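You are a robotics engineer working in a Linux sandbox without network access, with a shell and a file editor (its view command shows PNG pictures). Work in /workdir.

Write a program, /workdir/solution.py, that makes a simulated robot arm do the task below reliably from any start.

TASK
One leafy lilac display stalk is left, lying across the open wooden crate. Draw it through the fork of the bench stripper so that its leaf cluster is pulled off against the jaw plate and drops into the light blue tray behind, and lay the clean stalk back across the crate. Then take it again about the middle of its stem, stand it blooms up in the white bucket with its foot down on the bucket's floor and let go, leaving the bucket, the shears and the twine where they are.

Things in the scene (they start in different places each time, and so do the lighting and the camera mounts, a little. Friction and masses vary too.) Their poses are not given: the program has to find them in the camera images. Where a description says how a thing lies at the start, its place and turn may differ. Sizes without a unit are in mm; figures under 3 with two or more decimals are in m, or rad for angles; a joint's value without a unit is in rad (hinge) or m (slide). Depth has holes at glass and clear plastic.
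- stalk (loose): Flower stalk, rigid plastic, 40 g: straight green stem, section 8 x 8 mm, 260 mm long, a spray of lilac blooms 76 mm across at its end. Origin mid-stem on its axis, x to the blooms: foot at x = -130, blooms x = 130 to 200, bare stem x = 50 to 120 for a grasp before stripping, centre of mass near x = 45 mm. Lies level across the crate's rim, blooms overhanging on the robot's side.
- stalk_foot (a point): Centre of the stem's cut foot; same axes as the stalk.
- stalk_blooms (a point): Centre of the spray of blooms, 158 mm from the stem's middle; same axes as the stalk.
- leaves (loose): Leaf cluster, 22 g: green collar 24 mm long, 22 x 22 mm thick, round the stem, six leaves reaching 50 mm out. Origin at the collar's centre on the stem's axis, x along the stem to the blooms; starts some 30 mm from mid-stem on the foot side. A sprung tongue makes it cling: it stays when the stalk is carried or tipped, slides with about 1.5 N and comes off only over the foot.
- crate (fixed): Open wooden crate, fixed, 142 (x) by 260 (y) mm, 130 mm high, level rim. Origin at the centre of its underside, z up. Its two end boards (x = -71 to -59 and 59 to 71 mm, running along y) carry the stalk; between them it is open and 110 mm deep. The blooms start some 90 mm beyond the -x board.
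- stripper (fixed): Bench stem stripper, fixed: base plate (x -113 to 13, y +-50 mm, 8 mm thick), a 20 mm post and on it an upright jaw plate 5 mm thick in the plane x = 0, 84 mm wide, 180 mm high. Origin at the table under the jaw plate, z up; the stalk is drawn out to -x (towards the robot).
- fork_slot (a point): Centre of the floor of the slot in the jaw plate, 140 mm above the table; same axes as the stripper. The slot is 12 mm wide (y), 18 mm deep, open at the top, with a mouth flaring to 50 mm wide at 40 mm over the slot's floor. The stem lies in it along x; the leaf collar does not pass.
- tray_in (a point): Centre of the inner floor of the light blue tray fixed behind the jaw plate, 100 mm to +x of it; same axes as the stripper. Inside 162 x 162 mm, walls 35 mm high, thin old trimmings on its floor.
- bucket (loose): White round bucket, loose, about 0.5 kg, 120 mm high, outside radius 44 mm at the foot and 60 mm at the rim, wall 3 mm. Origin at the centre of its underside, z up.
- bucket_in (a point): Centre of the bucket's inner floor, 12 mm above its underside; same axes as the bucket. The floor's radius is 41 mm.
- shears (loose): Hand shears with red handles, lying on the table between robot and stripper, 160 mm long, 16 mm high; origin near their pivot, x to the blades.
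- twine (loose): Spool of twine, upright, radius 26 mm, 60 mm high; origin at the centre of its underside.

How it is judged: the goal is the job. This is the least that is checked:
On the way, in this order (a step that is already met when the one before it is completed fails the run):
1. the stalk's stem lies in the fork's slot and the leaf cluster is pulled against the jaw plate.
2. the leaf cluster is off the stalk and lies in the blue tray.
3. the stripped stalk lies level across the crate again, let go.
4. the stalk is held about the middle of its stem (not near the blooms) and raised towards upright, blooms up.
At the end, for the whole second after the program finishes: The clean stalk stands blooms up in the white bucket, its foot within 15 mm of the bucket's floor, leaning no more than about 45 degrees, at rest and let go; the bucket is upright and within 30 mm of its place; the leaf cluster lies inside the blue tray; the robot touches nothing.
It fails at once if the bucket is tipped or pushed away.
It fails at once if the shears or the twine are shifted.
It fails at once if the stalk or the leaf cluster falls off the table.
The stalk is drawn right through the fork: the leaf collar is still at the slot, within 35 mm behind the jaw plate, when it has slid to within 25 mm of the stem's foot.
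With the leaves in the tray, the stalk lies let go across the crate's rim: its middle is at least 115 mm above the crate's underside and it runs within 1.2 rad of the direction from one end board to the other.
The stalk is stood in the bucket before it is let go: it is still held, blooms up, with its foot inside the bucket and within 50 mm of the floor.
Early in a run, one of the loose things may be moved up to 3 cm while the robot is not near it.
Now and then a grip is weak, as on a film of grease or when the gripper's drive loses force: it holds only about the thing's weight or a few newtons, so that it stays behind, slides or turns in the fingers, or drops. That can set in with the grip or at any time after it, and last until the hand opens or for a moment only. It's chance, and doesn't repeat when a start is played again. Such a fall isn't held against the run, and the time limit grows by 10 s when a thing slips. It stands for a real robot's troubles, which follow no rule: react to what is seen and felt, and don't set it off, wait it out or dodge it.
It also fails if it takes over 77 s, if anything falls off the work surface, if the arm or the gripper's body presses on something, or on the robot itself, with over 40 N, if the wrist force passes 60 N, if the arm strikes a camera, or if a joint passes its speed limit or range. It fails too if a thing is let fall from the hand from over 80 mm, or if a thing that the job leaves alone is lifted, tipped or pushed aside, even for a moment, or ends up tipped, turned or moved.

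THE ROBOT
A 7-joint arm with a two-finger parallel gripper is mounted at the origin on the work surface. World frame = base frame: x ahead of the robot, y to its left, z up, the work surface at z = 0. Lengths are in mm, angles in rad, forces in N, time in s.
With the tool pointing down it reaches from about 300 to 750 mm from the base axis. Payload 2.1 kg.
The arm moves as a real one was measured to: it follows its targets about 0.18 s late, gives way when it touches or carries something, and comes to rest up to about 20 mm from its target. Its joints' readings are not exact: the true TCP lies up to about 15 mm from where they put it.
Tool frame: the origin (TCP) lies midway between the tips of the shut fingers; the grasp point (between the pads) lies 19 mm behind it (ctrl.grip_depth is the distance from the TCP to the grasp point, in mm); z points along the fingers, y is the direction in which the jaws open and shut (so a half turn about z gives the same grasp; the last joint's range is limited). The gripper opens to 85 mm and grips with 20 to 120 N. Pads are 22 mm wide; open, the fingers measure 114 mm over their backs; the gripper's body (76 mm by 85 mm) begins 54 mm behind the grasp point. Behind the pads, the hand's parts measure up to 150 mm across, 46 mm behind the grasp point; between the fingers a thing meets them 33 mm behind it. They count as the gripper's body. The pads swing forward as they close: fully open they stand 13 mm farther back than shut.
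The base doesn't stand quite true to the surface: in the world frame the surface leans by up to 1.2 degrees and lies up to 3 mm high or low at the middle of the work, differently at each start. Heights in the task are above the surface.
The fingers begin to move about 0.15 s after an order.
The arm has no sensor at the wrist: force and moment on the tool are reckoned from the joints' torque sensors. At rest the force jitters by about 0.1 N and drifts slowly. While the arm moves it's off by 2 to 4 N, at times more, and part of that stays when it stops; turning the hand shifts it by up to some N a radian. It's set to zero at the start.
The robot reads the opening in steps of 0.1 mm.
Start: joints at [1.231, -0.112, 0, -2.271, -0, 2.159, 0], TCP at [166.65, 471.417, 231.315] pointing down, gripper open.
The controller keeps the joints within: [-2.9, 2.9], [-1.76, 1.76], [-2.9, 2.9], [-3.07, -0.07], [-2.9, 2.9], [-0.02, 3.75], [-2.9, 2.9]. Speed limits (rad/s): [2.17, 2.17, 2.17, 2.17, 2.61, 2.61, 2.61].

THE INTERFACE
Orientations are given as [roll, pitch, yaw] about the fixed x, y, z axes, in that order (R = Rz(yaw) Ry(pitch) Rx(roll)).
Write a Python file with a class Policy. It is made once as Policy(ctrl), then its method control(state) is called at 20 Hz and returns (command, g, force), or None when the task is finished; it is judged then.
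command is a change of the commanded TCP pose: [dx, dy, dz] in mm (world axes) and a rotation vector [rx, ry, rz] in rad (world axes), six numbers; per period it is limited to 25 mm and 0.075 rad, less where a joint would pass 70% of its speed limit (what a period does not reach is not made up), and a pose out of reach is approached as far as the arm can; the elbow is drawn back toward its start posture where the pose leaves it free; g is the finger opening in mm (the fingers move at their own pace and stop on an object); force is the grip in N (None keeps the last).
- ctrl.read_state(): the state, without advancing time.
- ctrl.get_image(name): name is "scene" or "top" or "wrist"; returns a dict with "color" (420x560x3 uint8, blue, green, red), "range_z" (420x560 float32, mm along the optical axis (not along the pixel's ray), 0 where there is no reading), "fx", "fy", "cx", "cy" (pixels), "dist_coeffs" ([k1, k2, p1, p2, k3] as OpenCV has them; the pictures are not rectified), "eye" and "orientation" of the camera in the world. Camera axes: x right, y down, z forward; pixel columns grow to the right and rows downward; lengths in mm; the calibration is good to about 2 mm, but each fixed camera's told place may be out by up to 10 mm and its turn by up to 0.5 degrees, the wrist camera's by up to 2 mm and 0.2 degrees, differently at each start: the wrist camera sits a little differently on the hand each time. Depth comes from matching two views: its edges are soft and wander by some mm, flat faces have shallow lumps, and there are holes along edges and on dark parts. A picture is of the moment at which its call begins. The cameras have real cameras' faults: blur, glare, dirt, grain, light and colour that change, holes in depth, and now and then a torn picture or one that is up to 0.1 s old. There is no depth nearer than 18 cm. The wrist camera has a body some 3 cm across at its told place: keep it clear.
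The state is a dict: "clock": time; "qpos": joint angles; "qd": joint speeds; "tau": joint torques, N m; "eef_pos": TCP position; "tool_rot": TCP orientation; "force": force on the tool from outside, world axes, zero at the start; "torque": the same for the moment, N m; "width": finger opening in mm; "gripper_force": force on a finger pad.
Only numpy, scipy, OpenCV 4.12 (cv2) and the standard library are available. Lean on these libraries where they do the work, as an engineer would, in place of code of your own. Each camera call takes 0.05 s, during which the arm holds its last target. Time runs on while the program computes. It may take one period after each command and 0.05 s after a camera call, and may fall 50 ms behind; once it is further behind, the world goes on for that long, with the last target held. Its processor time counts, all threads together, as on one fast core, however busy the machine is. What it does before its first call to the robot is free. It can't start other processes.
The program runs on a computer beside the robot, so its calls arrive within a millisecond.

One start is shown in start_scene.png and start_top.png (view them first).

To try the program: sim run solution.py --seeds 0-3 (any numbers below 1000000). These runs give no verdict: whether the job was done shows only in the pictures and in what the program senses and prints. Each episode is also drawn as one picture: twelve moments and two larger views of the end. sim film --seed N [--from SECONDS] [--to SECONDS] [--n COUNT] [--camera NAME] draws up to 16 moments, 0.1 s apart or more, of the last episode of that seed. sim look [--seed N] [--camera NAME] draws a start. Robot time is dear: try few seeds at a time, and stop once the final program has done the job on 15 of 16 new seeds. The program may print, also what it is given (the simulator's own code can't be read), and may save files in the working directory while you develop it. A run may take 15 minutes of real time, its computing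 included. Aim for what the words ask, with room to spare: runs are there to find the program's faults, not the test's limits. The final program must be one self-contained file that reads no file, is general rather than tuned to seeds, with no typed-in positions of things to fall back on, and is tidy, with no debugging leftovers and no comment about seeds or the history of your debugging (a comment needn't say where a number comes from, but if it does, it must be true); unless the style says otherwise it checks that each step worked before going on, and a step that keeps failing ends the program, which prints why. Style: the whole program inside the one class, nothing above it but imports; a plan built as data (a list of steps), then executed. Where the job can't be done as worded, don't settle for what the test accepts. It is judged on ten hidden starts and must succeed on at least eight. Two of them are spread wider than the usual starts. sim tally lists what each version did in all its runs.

View /workdir/start_scene.png

View /workdir/start_top.png

```bash
cd /workdir; ls -la; sim --help; sim run --help; sim film --help; sim look --help; nproc; python3 -V
```

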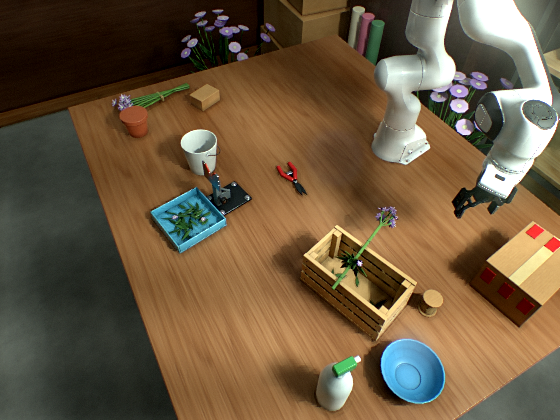

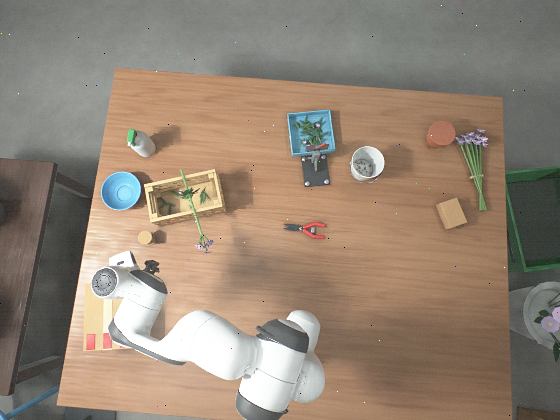

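```text
total 748
drwxr-xr-x  3 agent agent   4096 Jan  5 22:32 .
drwxr-xr-x 23 root  root    4096 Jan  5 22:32 ..
drwxr-xr-x  2 agent agent   4096 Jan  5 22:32 pics
-rw-r--r--  1 agent agent 378721 Jan  1  1970 start_scene.png
-rw-r--r--  1 agent agent 372327 Jan  1  1970 start_top.png
usage: sim [-h] {run,look,film,tally} ...

positional arguments:
  {run,look,film,tally}

options:
  -h, --help            show this help message and exit
usage: sim run [-h] [--seeds SEEDS] [--film] program

positional arguments:
  program

options:
  -h, --help     show this help message and exit
  --seeds SEEDS
  --film
usage: sim film [-h] [--seed SEED] [--from START] [--to STOP] [--n N]
                [--camera CAMERA]

options:
  -h, --help       show this help message and exit
  --seed SEED
  --from START
  --to STOP
  --n N
  --camera CAMERA
usage: sim look [-h] [--seed SEED] [--camera CAMERA]

options:
  -h, --help       show this help message and exit
  --seed SEED
  --camera CAMERA
4
Python 3.13.15
```

```bash
cd /workdir; for s in 1 2 3 4 5 6; do sim look --seed $s --camera top; done; sim look --seed 1 --camera wrist; sim look --seed 1; ls pics; sim tally
```

```text
picture: /workdir/pics/look_1.png
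picture: /workdir/pics/look_2.png
picture: /workdir/pics/look_3.png
picture: /workdir/pics/look_4.png
picture: /workdir/pics/look_5.png
picture: /workdir/pics/look_6.png
picture: /workdir/pics/look_7.png
picture: /workdir/pics/look_8.png
look_1.png
look_2.png
look_3.png
look_4.png
look_5.png
look_6.png
look_7.png
look_8.png
no runs yet
```

```bash
cd /workdir; python3 -c "
import cv2,numpy as np
I=[cv2.imread(f'pics/look_{i}.png') for i in range(1,9)]
print([i.shape for i in I])
I=[cv2.resize(i,(560,420)) for i in I]+[np.zeros((420,560,3),np.uint8)]
cv2.imwrite('m.png',np.vstack([np.hstack(I[k:k+3]) for k in (0,3,6)]))"
```

View /workdir/m.png

```text
[(420, 560, 3), (420, 560, 3), (420, 560, 3), (420, 560, 3), (420, 560, 3), (420, 560, 3), (420, 560, 3), (420, 560, 3)]
```

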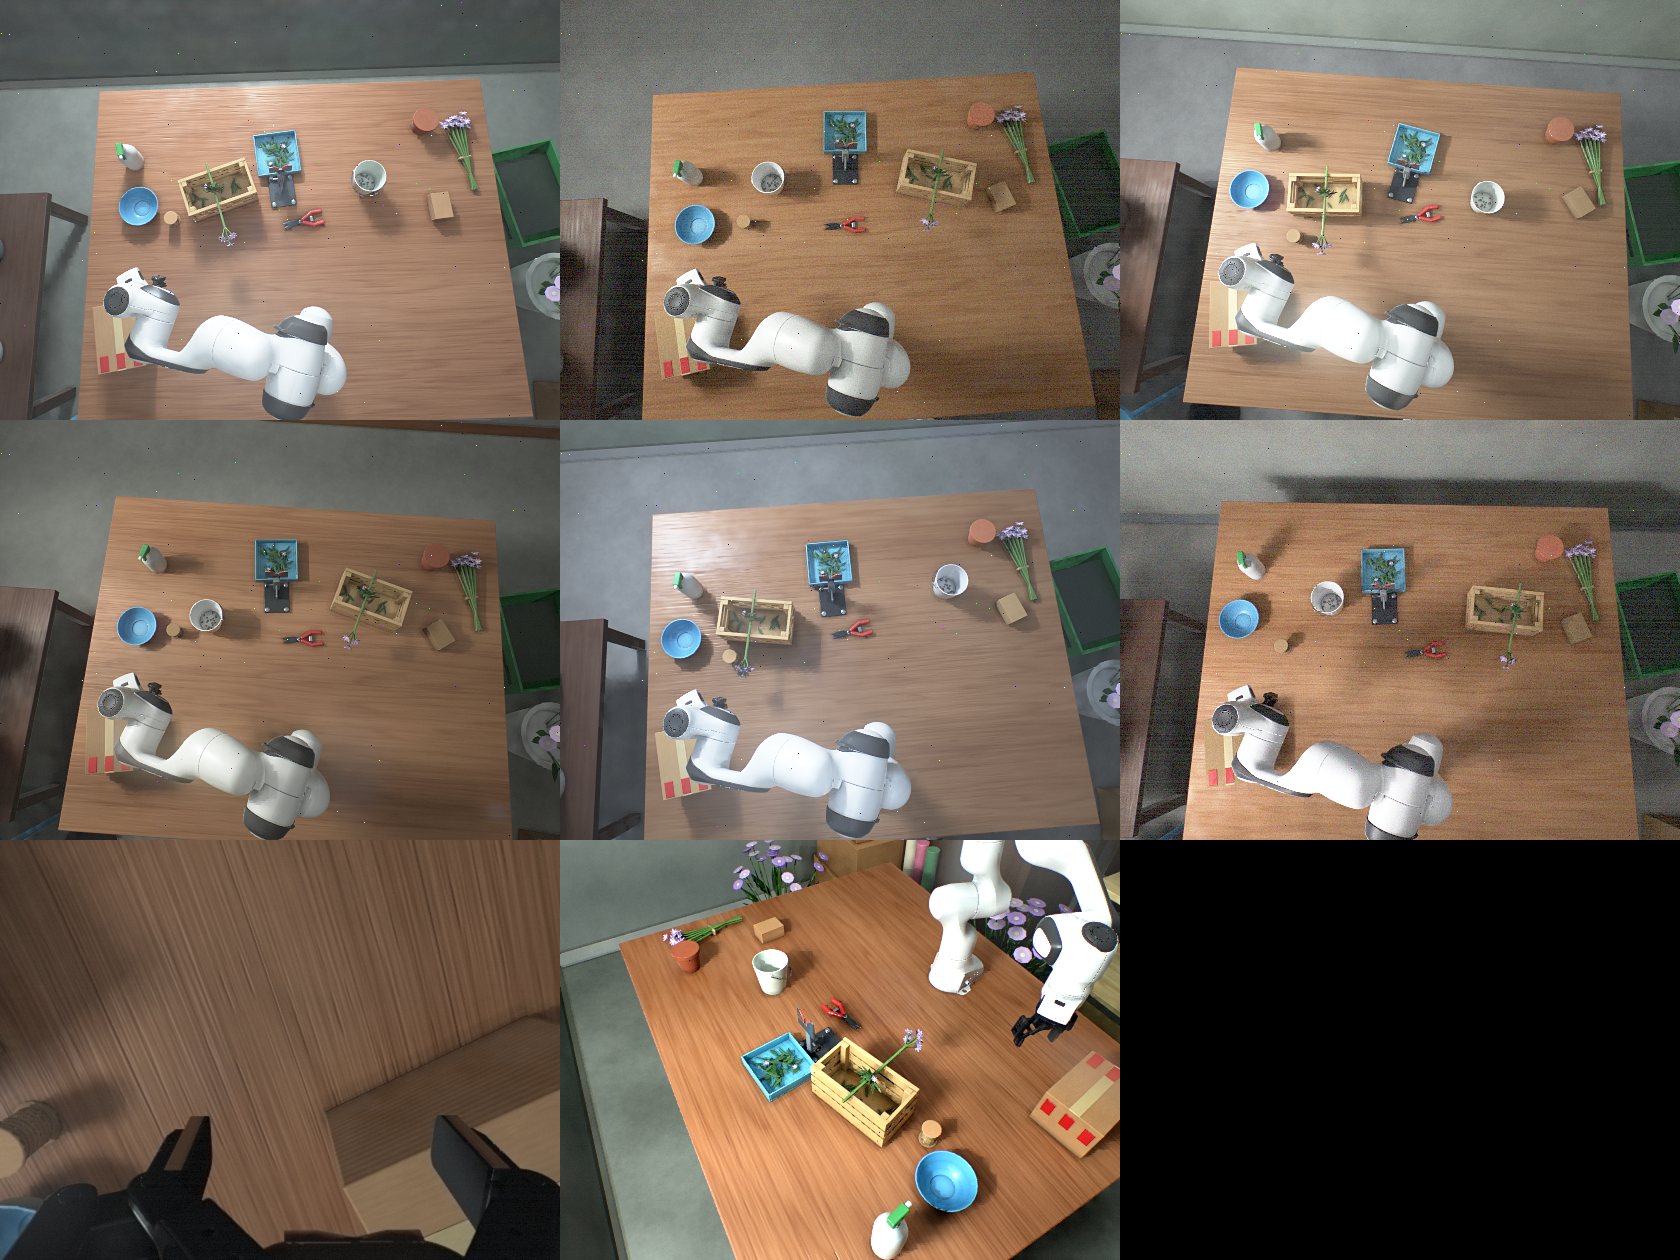

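```bash
cd /workdir; mkdir -p d; cat > probe0.py <<'E'
import numpy as np, pickle, time, os
class Policy:
    def __init__(s, ctrl):
        s.c=ctrl
    def control(s, st):
        D={'st':st}
        for n in ('top','scene','wrist'):
            D[n]=[s.c.get_image(n) for _ in range(3)]
        print(st, s.c.grip_depth, [a for a in dir(s.c) if a[0]!='_'])
        for n in ('top','scene','wrist'):
            print(n,{k:v for k,v in D[n][0].items() if k not in('color','range_z')})
        k='%.0f'%(abs(D['top'][0]['eye'][0])*1000)
        print('key',k)
        pickle.dump(D,open(f'/workdir/d/start_{k}.pk','wb'))
        return None
E
time sim run probe0.py --seeds 0-7; ls d
```

```text
seed 0: ran (1.75 s)
  peaks (forces smoothed over 0.04 s; joint_speed as a share of its limit): {'wrist_N': 0.03, 'joint_speed': 0.0}
  printed:
    {'clock': 0.0, 'qpos': array([ 1.23099056e+00, -1.06788668e-01,  1.83477522e-05, -2.27179455e+00,
           -4.01038561e-09,  2.15941831e+00,  1.81136753e-05]), 'qd': array([-2.21320897e-03, -9.45493245e-04, -1.71861120e-03,  6.32823180e-05,
            8.94595929e-04,  3.33924898e-03,  2.64271482e-04]), 'tau': array([ -0.11474181, -27.19985189,  -0.21959456,  22.78711645,
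             0.56877927,   2.53969279,   0.08082924]), 'eef_pos': array([166.35955553, 470.6092158 , 228.48076764]), 'tool_rot': array([3.14159059, 0.00558757, 1.23099068]), 'force': array([0., 0., 0.]), 'torque': array([-0.00323992, -0.0020957 , -0.00487336]), 'gripper_force': 0.0, 'width': 85.39799999999998} 18.700000000000003 ['MotionError', 'get_image', 'grip_depth', 'read_state']
    top {'fx': 428.39124999999996, 'fy': 428.39124999999996, 'cx': 276.79625000000004, 'cy': 189.97875, 'dist_coeffs': array([0., 0., 0., 0., 0.]), 'eye': array([ 182.15545695,   48.67197268, 1625.79482006]), 'orientation': array([-2.91563712,  0.01367424, -1.59325301])}
    scene {'fx': 428.39124999999996, 'fy': 428.39124999999996, 'cx': 276.79625000000004, 'cy': 189.97875, 'dist_coeffs': array([0., 0., 0., 0., 0.]), 'eye': array([ 925.38215109,  810.41523839, 1124.75136926]), 'orientation': array([-2.45472483, -0.0163549 ,  2.64441477])}
    wrist {'fx': 377.6033333333334, 'fy': 378.9566666666667, 'cx': 279.5, 'cy': 209.5, 'dist_coeffs': array([-0.06536,  0.06   ,  0.     ,  0.     ,  0.     ]), 'eye': array([159.80577018, 397.18900285, 371.24495827]), 'orientation': array([ 2.85902412e+00, -6.08101963e-04,  2.80105241e+00])}
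    key 182155
seed 1: ran (1.75 s)
  peaks (forces smoothed over 0.04 s; joint_speed as a share of its limit): {'wrist_N': 0.04, 'joint_speed': 0.0}
  printed:
    {'clock': 0.0, 'qpos': array([ 1.23100201e+00, -1.06782989e-01,  2.33993630e-06, -2.27180762e+00,
            3.31328694e-06,  2.15945236e+00, -4.85561576e-06]), 'qd': array([-0.00173725, -0.00043377,  0.0025295 ,  0.00203314,  0.00124839,
            0.00143095,  0.000923  ]), 'tau': array([ -0.42816136, -26.76609605,  -0.55274366,  22.95186418,
             0.58232287,   2.58068209,   0.0820439 ]), 'eef_pos': array([166.36204043, 470.61192607, 228.47498423]), 'tool_rot': array([-3.14159013,  0.00557227,  1.23100735]), 'force': array([0., 0., 0.]), 'torque': array([ 0.00480908, -0.01100294,  0.00325533]), 'gripper_force': 0.0, 'width': 85.39799999999998} 18.700000000000003 ['MotionError', 'get_image', 'grip_depth', 'read_state']
    top {'fx': 428.39124999999996, 'fy': 428.39124999999996, 'cx': 276.79625000000004, 'cy': 189.97875, 'dist_coeffs': array([0., 0., 0., 0., 0.]), 'eye': array([ 185.49558993,   80.33694705, 1647.40575504]), 'orientation': array([-2.92700885,  0.00964147, -1.60483605])}
    scene {'fx': 428.39124999999996, 'fy': 428.39124999999996, 'cx': 276.79625000000004, 'cy': 189.97875, 'dist_coeffs': array([0., 0., 0., 0., 0.]), 'eye': array([ 947.6187189 ,  801.55888994, 1065.48611175]), 'orientation': array([-2.4348176 , -0.0191119 ,  2.62748383])}
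    wrist {'fx': 377.6033333333334, 'fy': 378.9566666666667, 'cx': 279.5, 'cy': 209.5, 'dist_coeffs': array([-0.06536,  0.06   ,  0.     ,  0.     ,  0.     ]), 'eye': array([159.80634762, 397.18848608, 371.24777428]), 'orientation': array([ 2.85901739e+00, -6.07917997e-04,  2.80105188e+00])}
    key 185496
seed 2: ran (1.75 s)
  peaks (forces smoothed over 0.04 s; joint_speed as a share of its limit): {'wrist_N': 0.04, 'joint_speed': 0.0}
  printed:
    {'clock': 0.0, 'qpos': array([ 1.23101737e+00, -1.06776483e-01,  9.53975657e-06, -2.27179505e+00,
           -9.34999914e-06,  2.15945581e+00,  2.80802699e-06]), 'qd': array([ 0.00138741,  0.00071584,  0.00153539, -0.00175305,  0.00107601,
            0.00107605,  0.0002603 ]), 'tau': array([ -0.03836158, -27.29435053,  -0.14845254,  22.75102033,
             0.57097627,   2.53195415,   0.06854415]), 'eef_pos': array([166.35560555, 470.62020521, 228.47770005]), 'tool_rot': array([3.14158387, 0.00556276, 1.23102923]), 'force': array([0., 0., 0.]), 'torque': array([ 0.00121115,  0.00631864, -0.00344137]), 'gripper_force': 0.0, 'width': 85.39799999999998} 18.700000000000003 ['MotionError', 'get_image', 'grip_depth', 'read_state']
    top {'fx': 428.39124999999996, 'fy': 428.39124999999996, 'cx': 276.79625000000004, 'cy': 189.97875, 'dist_coeffs': array([0., 0., 0., 0., 0.]), 'eye': array([ 167.2101891 ,   70.16865417, 1651.33243395]), 'orientation': array([-2.90736112,  0.01223865, -1.64074035])}
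    scene {'fx': 428.39124999999996, 'fy': 428.39124999999996, 'cx': 276.79625000000004, 'cy': 189.97875, 'dist_coeffs': array([0., 0., 0., 0., 0.]), 'eye': array([ 938.53380068,  818.38493341, 1106.13532452]), 'orientation': array([-2.44474144,  0.01082478,  2.62628664])}
    wrist {'fx': 377.6033333333334, 'fy': 378.9566666666667, 'cx': 279.5, 'cy': 209.5, 'dist_coeffs': array([-0.06536,  0.06   ,  0.     ,  0.     ,  0.     ]), 'eye': array([159.80689053, 397.19020621, 371.24763997]), 'orientation': array([ 2.85902699e+00, -6.07873414e-04,  2.80105213e+00])}
    key 167210
seed 3: ran (1.75 s)
  peaks (forces smoothed over 0.04 s; joint_speed as a share of its limit): {'wrist_N': 0.05, 'joint_speed': 0.0}
  printed:
    {'clock': 0.0, 'qpos': array([ 1.23100648e+00, -1.06776187e-01, -2.07197567e-06, -2.27179276e+00,
            1.84220002e-05,  2.15944149e+00,  6.47075120e-06]), 'qd': array([ 5.95624212e-05,  1.11848361e-03, -2.61514512e-04, -3.79443818e-04,
            2.76386782e-04, -1.55582615e-03,  1.55207082e-04]), 'tau': array([  0.44771402, -27.23233172,   0.37401973,  22.75861513,
             0.5764112 ,   2.54227555,   0.08133424]), 'eef_pos': array([166.3601943 , 470.61532551, 228.47734914]), 'tool_rot': array([-3.1415772 ,  0.00557508,  1.23098772]), 'force': array([0., 0., 0.]), 'torque': array([-0.00320065, -0.00444948, -0.00680403]), 'gripper_force': 0.0, 'width': 85.39799999999998} 18.700000000000003 ['MotionError', 'get_image', 'grip_depth', 'read_state']
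    top {'fx': 428.39124999999996, 'fy': 428.39124999999996, 'cx': 276.79625000000004, 'cy': 189.97875, 'dist_coeffs': array([0., 0., 0., 0., 0.]), 'eye': array([ 153.95225279,   67.86580106, 1641.54681774]), 'orientation': array([-2.9148054 , -0.00597995, -1.50011779])}
    scene {'fx': 428.39124999999996, 'fy': 428.39124999999996, 'cx': 276.79625000000004, 'cy': 189.97875, 'dist_coeffs': array([0., 0., 0., 0., 0.]), 'eye': array([ 921.64916193,  811.38595646, 1107.37467033]), 'orientation': array([-2.45094601,  0.02132865,  2.63357101])}
    wrist {'fx': 377.6033333333334, 'fy': 378.9566666666667, 'cx': 279.5, 'cy': 209.5, 'dist_coeffs': array([-0.06536,  0.06   ,  0.     ,  0.     ,  0.     ]), 'eye': array([159.80648192, 397.19042143, 371.24578027]), 'orientation': array([ 2.85902482e+00, -6.07990231e-04,  2.80105212e+00])}
    key 153952
seed 4: ran (1.75 s)
  peaks (forces smoothed over 0.04 s; joint_speed as a share of its limit): {'wrist_N': 0.03, 'joint_speed': 0.0}
  printed:
    {'clock': 0.0, 'qpos': array([ 1.23100462e+00, -1.06781948e-01,  6.47214061e-06, -2.27178809e+00,
            5.61415589e-06,  2.15944528e+00, -1.85221905e-05]), 'qd': array([-5.43666431e-04, -1.21270448e-03, -8.07709722e-04, -3.16936196e-05,
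            5.06375233e-04, -1.84871738e-04,  1.09017021e-04]), 'tau': array([ -0.28541558, -26.77006663,  -0.41468893,  22.94829053,
             0.5719531 ,   2.59320768,   0.06720063]), 'eef_pos': array([166.3606033 , 470.61906317, 228.48265465]), 'tool_rot': array([-3.14158859,  0.00556086,  1.23102646]), 'force': array([0., 0., 0.]), 'torque': array([ 0.01263792, -0.00907708,  0.01357168]), 'gripper_force': 0.0, 'width': 85.39799999999998} 18.700000000000003 ['MotionError', 'get_image', 'grip_depth', 'read_state']
    top {'fx': 428.39124999999996, 'fy': 428.39124999999996, 'cx': 276.79625000000004, 'cy': 189.97875, 'dist_coeffs': array([0., 0., 0., 0., 0.]), 'eye': array([ 180.94344193,   71.42811719, 1648.18567607]), 'orientation': array([-2.91959347, -0.00410818, -1.50794842])}
    scene {'fx': 428.39124999999996, 'fy': 428.39124999999996, 'cx': 276.79625000000004, 'cy': 189.97875, 'dist_coeffs': array([0., 0., 0., 0., 0.]), 'eye': array([ 952.68805336,  845.38892025, 1096.12292673]), 'orientation': array([-2.41312045, -0.00608286,  2.60987786])}
    wrist {'fx': 377.6033333333334, 'fy': 378.9566666666667, 'cx': 279.5, 'cy': 209.5, 'dist_coeffs': array([-0.06536,  0.06   ,  0.     ,  0.     ,  0.     ]), 'eye': array([159.80634315, 397.18817382, 371.24788123]), 'orientation': array([ 2.85901708e+00, -6.08032177e-04,  2.80105209e+00])}
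    key 180943
seed 5: ran (1.75 s)
  peaks (forces smoothed over 0.04 s; joint_speed as a share of its limit): {'wrist_N': 0.04, 'joint_speed': 0.0}
  printed:
    {'clock': 0.0, 'qpos': array([ 1.23100728e+00, -1.06789043e-01,  3.23107006e-06, -2.27181485e+00,
            7.61546532e-06,  2.15942419e+00, -2.21155714e-05]), 'qd': array([-1.05504187e-03, -1.98190482e-03,  8.35366961e-04,  6.79104855e-05,
            1.08920991e-03, -3.00966411e-03, -1.49647791e-03]), 'tau': array([ -0.15349941, -27.34996777,  -0.27146987,  22.71819959,
             0.56161647,   2.52531165,   0.08530688]), 'eef_pos': array([166.35494637, 470.60343024, 228.47230912]), 'tool_rot': array([-3.14158656,  0.00560162,  1.23102838]), 'force': array([0., 0., 0.]), 'torque': array([-0.00106805,  0.00285883,  0.00458274]), 'gripper_force': 0.0, 'width': 85.39799999999998} 18.700000000000003 ['MotionError', 'get_image', 'grip_depth', 'read_state']
    top {'fx': 428.39124999999996, 'fy': 428.39124999999996, 'cx': 276.79625000000004, 'cy': 189.97875, 'dist_coeffs': array([0., 0., 0., 0., 0.]), 'eye': array([ 172.69850534,   60.44914074, 1630.16658626]), 'orientation': array([-2.91886918,  0.0203176 , -1.65092409])}
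    scene {'fx': 428.39124999999996, 'fy': 428.39124999999996, 'cx': 276.79625000000004, 'cy': 189.97875, 'dist_coeffs': array([0., 0., 0., 0., 0.]), 'eye': array([ 933.74281804,  793.49738164, 1111.16993189]), 'orientation': array([-2.44768926, -0.02476212,  2.67886416])}
    wrist {'fx': 377.6033333333334, 'fy': 378.9566666666667, 'cx': 279.5, 'cy': 209.5, 'dist_coeffs': array([-0.06536,  0.06   ,  0.     ,  0.     ,  0.     ]), 'eye': array([159.80638903, 397.19006618, 371.24663138]), 'orientation': array([ 2.85902858e+00, -6.07907778e-04,  2.80105247e+00])}
    key 172699
seed 6: ran (1.75 s)
  peaks (forces smoothed over 0.04 s; joint_speed as a share of its limit): {'wrist_N': 0.05, 'joint_speed': 0.0}
  printed:
    {'clock': 0.0, 'qpos': array([ 1.23098965e+00, -1.06796776e-01,  3.12011485e-06, -2.27180463e+00,
           -1.33452724e-05,  2.15945871e+00, -2.01018721e-06]), 'qd': array([ 0.00028396, -0.00153739, -0.00031806,  0.00014971,  0.00036841,
           -0.00082861,  0.00033528]), 'tau': array([ -0.39311945, -26.89368568,  -0.53331472,  22.89537003,
             0.56147476,   2.5719351 ,   0.07411649]), 'eef_pos': array([166.37189734, 470.6132154 , 228.48376161]), 'tool_rot': array([3.14158127, 0.00554915, 1.23100217]), 'force': array([0., 0., 0.]), 'torque': array([0.00555997, 0.00202333, 0.00257875]), 'gripper_force': 0.0, 'width': 85.39799999999998} 18.700000000000003 ['MotionError', 'get_image', 'grip_depth', 'read_state']
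    top {'fx': 428.39124999999996, 'fy': 428.39124999999996, 'cx': 276.79625000000004, 'cy': 189.97875, 'dist_coeffs': array([0., 0., 0., 0., 0.]), 'eye': array([ 220.5691095 ,   57.81677817, 1642.92868366]), 'orientation': array([-2.93921455e+00, -2.61199289e-03, -1.55054604e+00])}
    scene {'fx': 428.39124999999996, 'fy': 428.39124999999996, 'cx': 276.79625000000004, 'cy': 189.97875, 'dist_coeffs': array([0., 0., 0., 0., 0.]), 'eye': array([ 943.63864719,  814.88161354, 1105.50036366]), 'orientation': array([-2.44638743, -0.01415021,  2.63959885])}
    wrist {'fx': 377.6033333333334, 'fy': 378.9566666666667, 'cx': 279.5, 'cy': 209.5, 'dist_coeffs': array([-0.06536,  0.06   ,  0.     ,  0.     ,  0.     ]), 'eye': array([159.80591553, 397.18817472, 371.24717511]), 'orientation': array([ 2.85901921e+00, -6.08078747e-04,  2.80105207e+00])}
    key 220569
seed 7: ran (1.75 s)
  peaks (forces smoothed over 0.04 s; joint_speed as a share of its limit): {'wrist_N': 0.09, 'joint_speed': 0.0}
  printed:
    {'clock': 0.0, 'qpos': array([ 1.23099339e+00, -1.06774561e-01,  4.88592751e-07, -2.27181733e+00,
            5.72900326e-06,  2.15942623e+00, -2.65116032e-06]), 'qd': array([ 8.70712430e-05, -1.10476097e-04,  1.78641218e-03, -2.07054998e-03,
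            5.78821182e-04,  1.16370641e-03, -9.86596987e-04]), 'tau': array([ 1.13693282e-01, -2.74035930e+01, -1.56833250e-02,  2.27240819e+01,
            5.64415342e-01,  2.51007689e+00,  8.08183299e-02]), 'eef_pos': array([166.36239767, 470.59867633, 228.46414129]), 'tool_rot': array([-3.14158794,  0.00561654,  1.23099335]), 'force': array([0., 0., 0.]), 'torque': array([-0.00678691,  0.0045451 ,  0.01231295]), 'gripper_force': 0.0, 'width': 85.39799999999998} 18.700000000000003 ['MotionError', 'get_image', 'grip_depth', 'read_state']
    top {'fx': 428.39124999999996, 'fy': 428.39124999999996, 'cx': 276.79625000000004, 'cy': 189.97875, 'dist_coeffs': array([0., 0., 0., 0., 0.]), 'eye': array([ 141.12202034,   41.18663914, 1623.10473676]), 'orientation': array([-2.88914711,  0.00808614, -1.48653063])}
    scene {'fx': 428.39124999999996, 'fy': 428.39124999999996, 'cx': 276.79625000000004, 'cy': 189.97875, 'dist_coeffs': array([0., 0., 0., 0., 0.]), 'eye': array([ 906.0941447 ,  793.16373267, 1090.41299928]), 'orientation': array([-2.44832887,  0.01339376,  2.63233189])}
    wrist {'fx': 377.6033333333334, 'fy': 378.9566666666667, 'cx': 279.5, 'cy': 209.5, 'dist_coeffs': array([-0.06536,  0.06   ,  0.     ,  0.     ,  0.     ]), 'eye': array([159.80649804, 397.18748415, 371.24628693]), 'orientation': array([ 2.85903010e+00, -6.08010046e-04,  2.80105204e+00])}
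    key 141122
8 run
start_141122.pk
start_153952.pk
start_167210.pk
start_172699.pk
start_180943.pk
start_182155.pk
start_185496.pk
start_220569.pk

real	0m13.979s
user	0m0.023s
sys	0m0.007s
```

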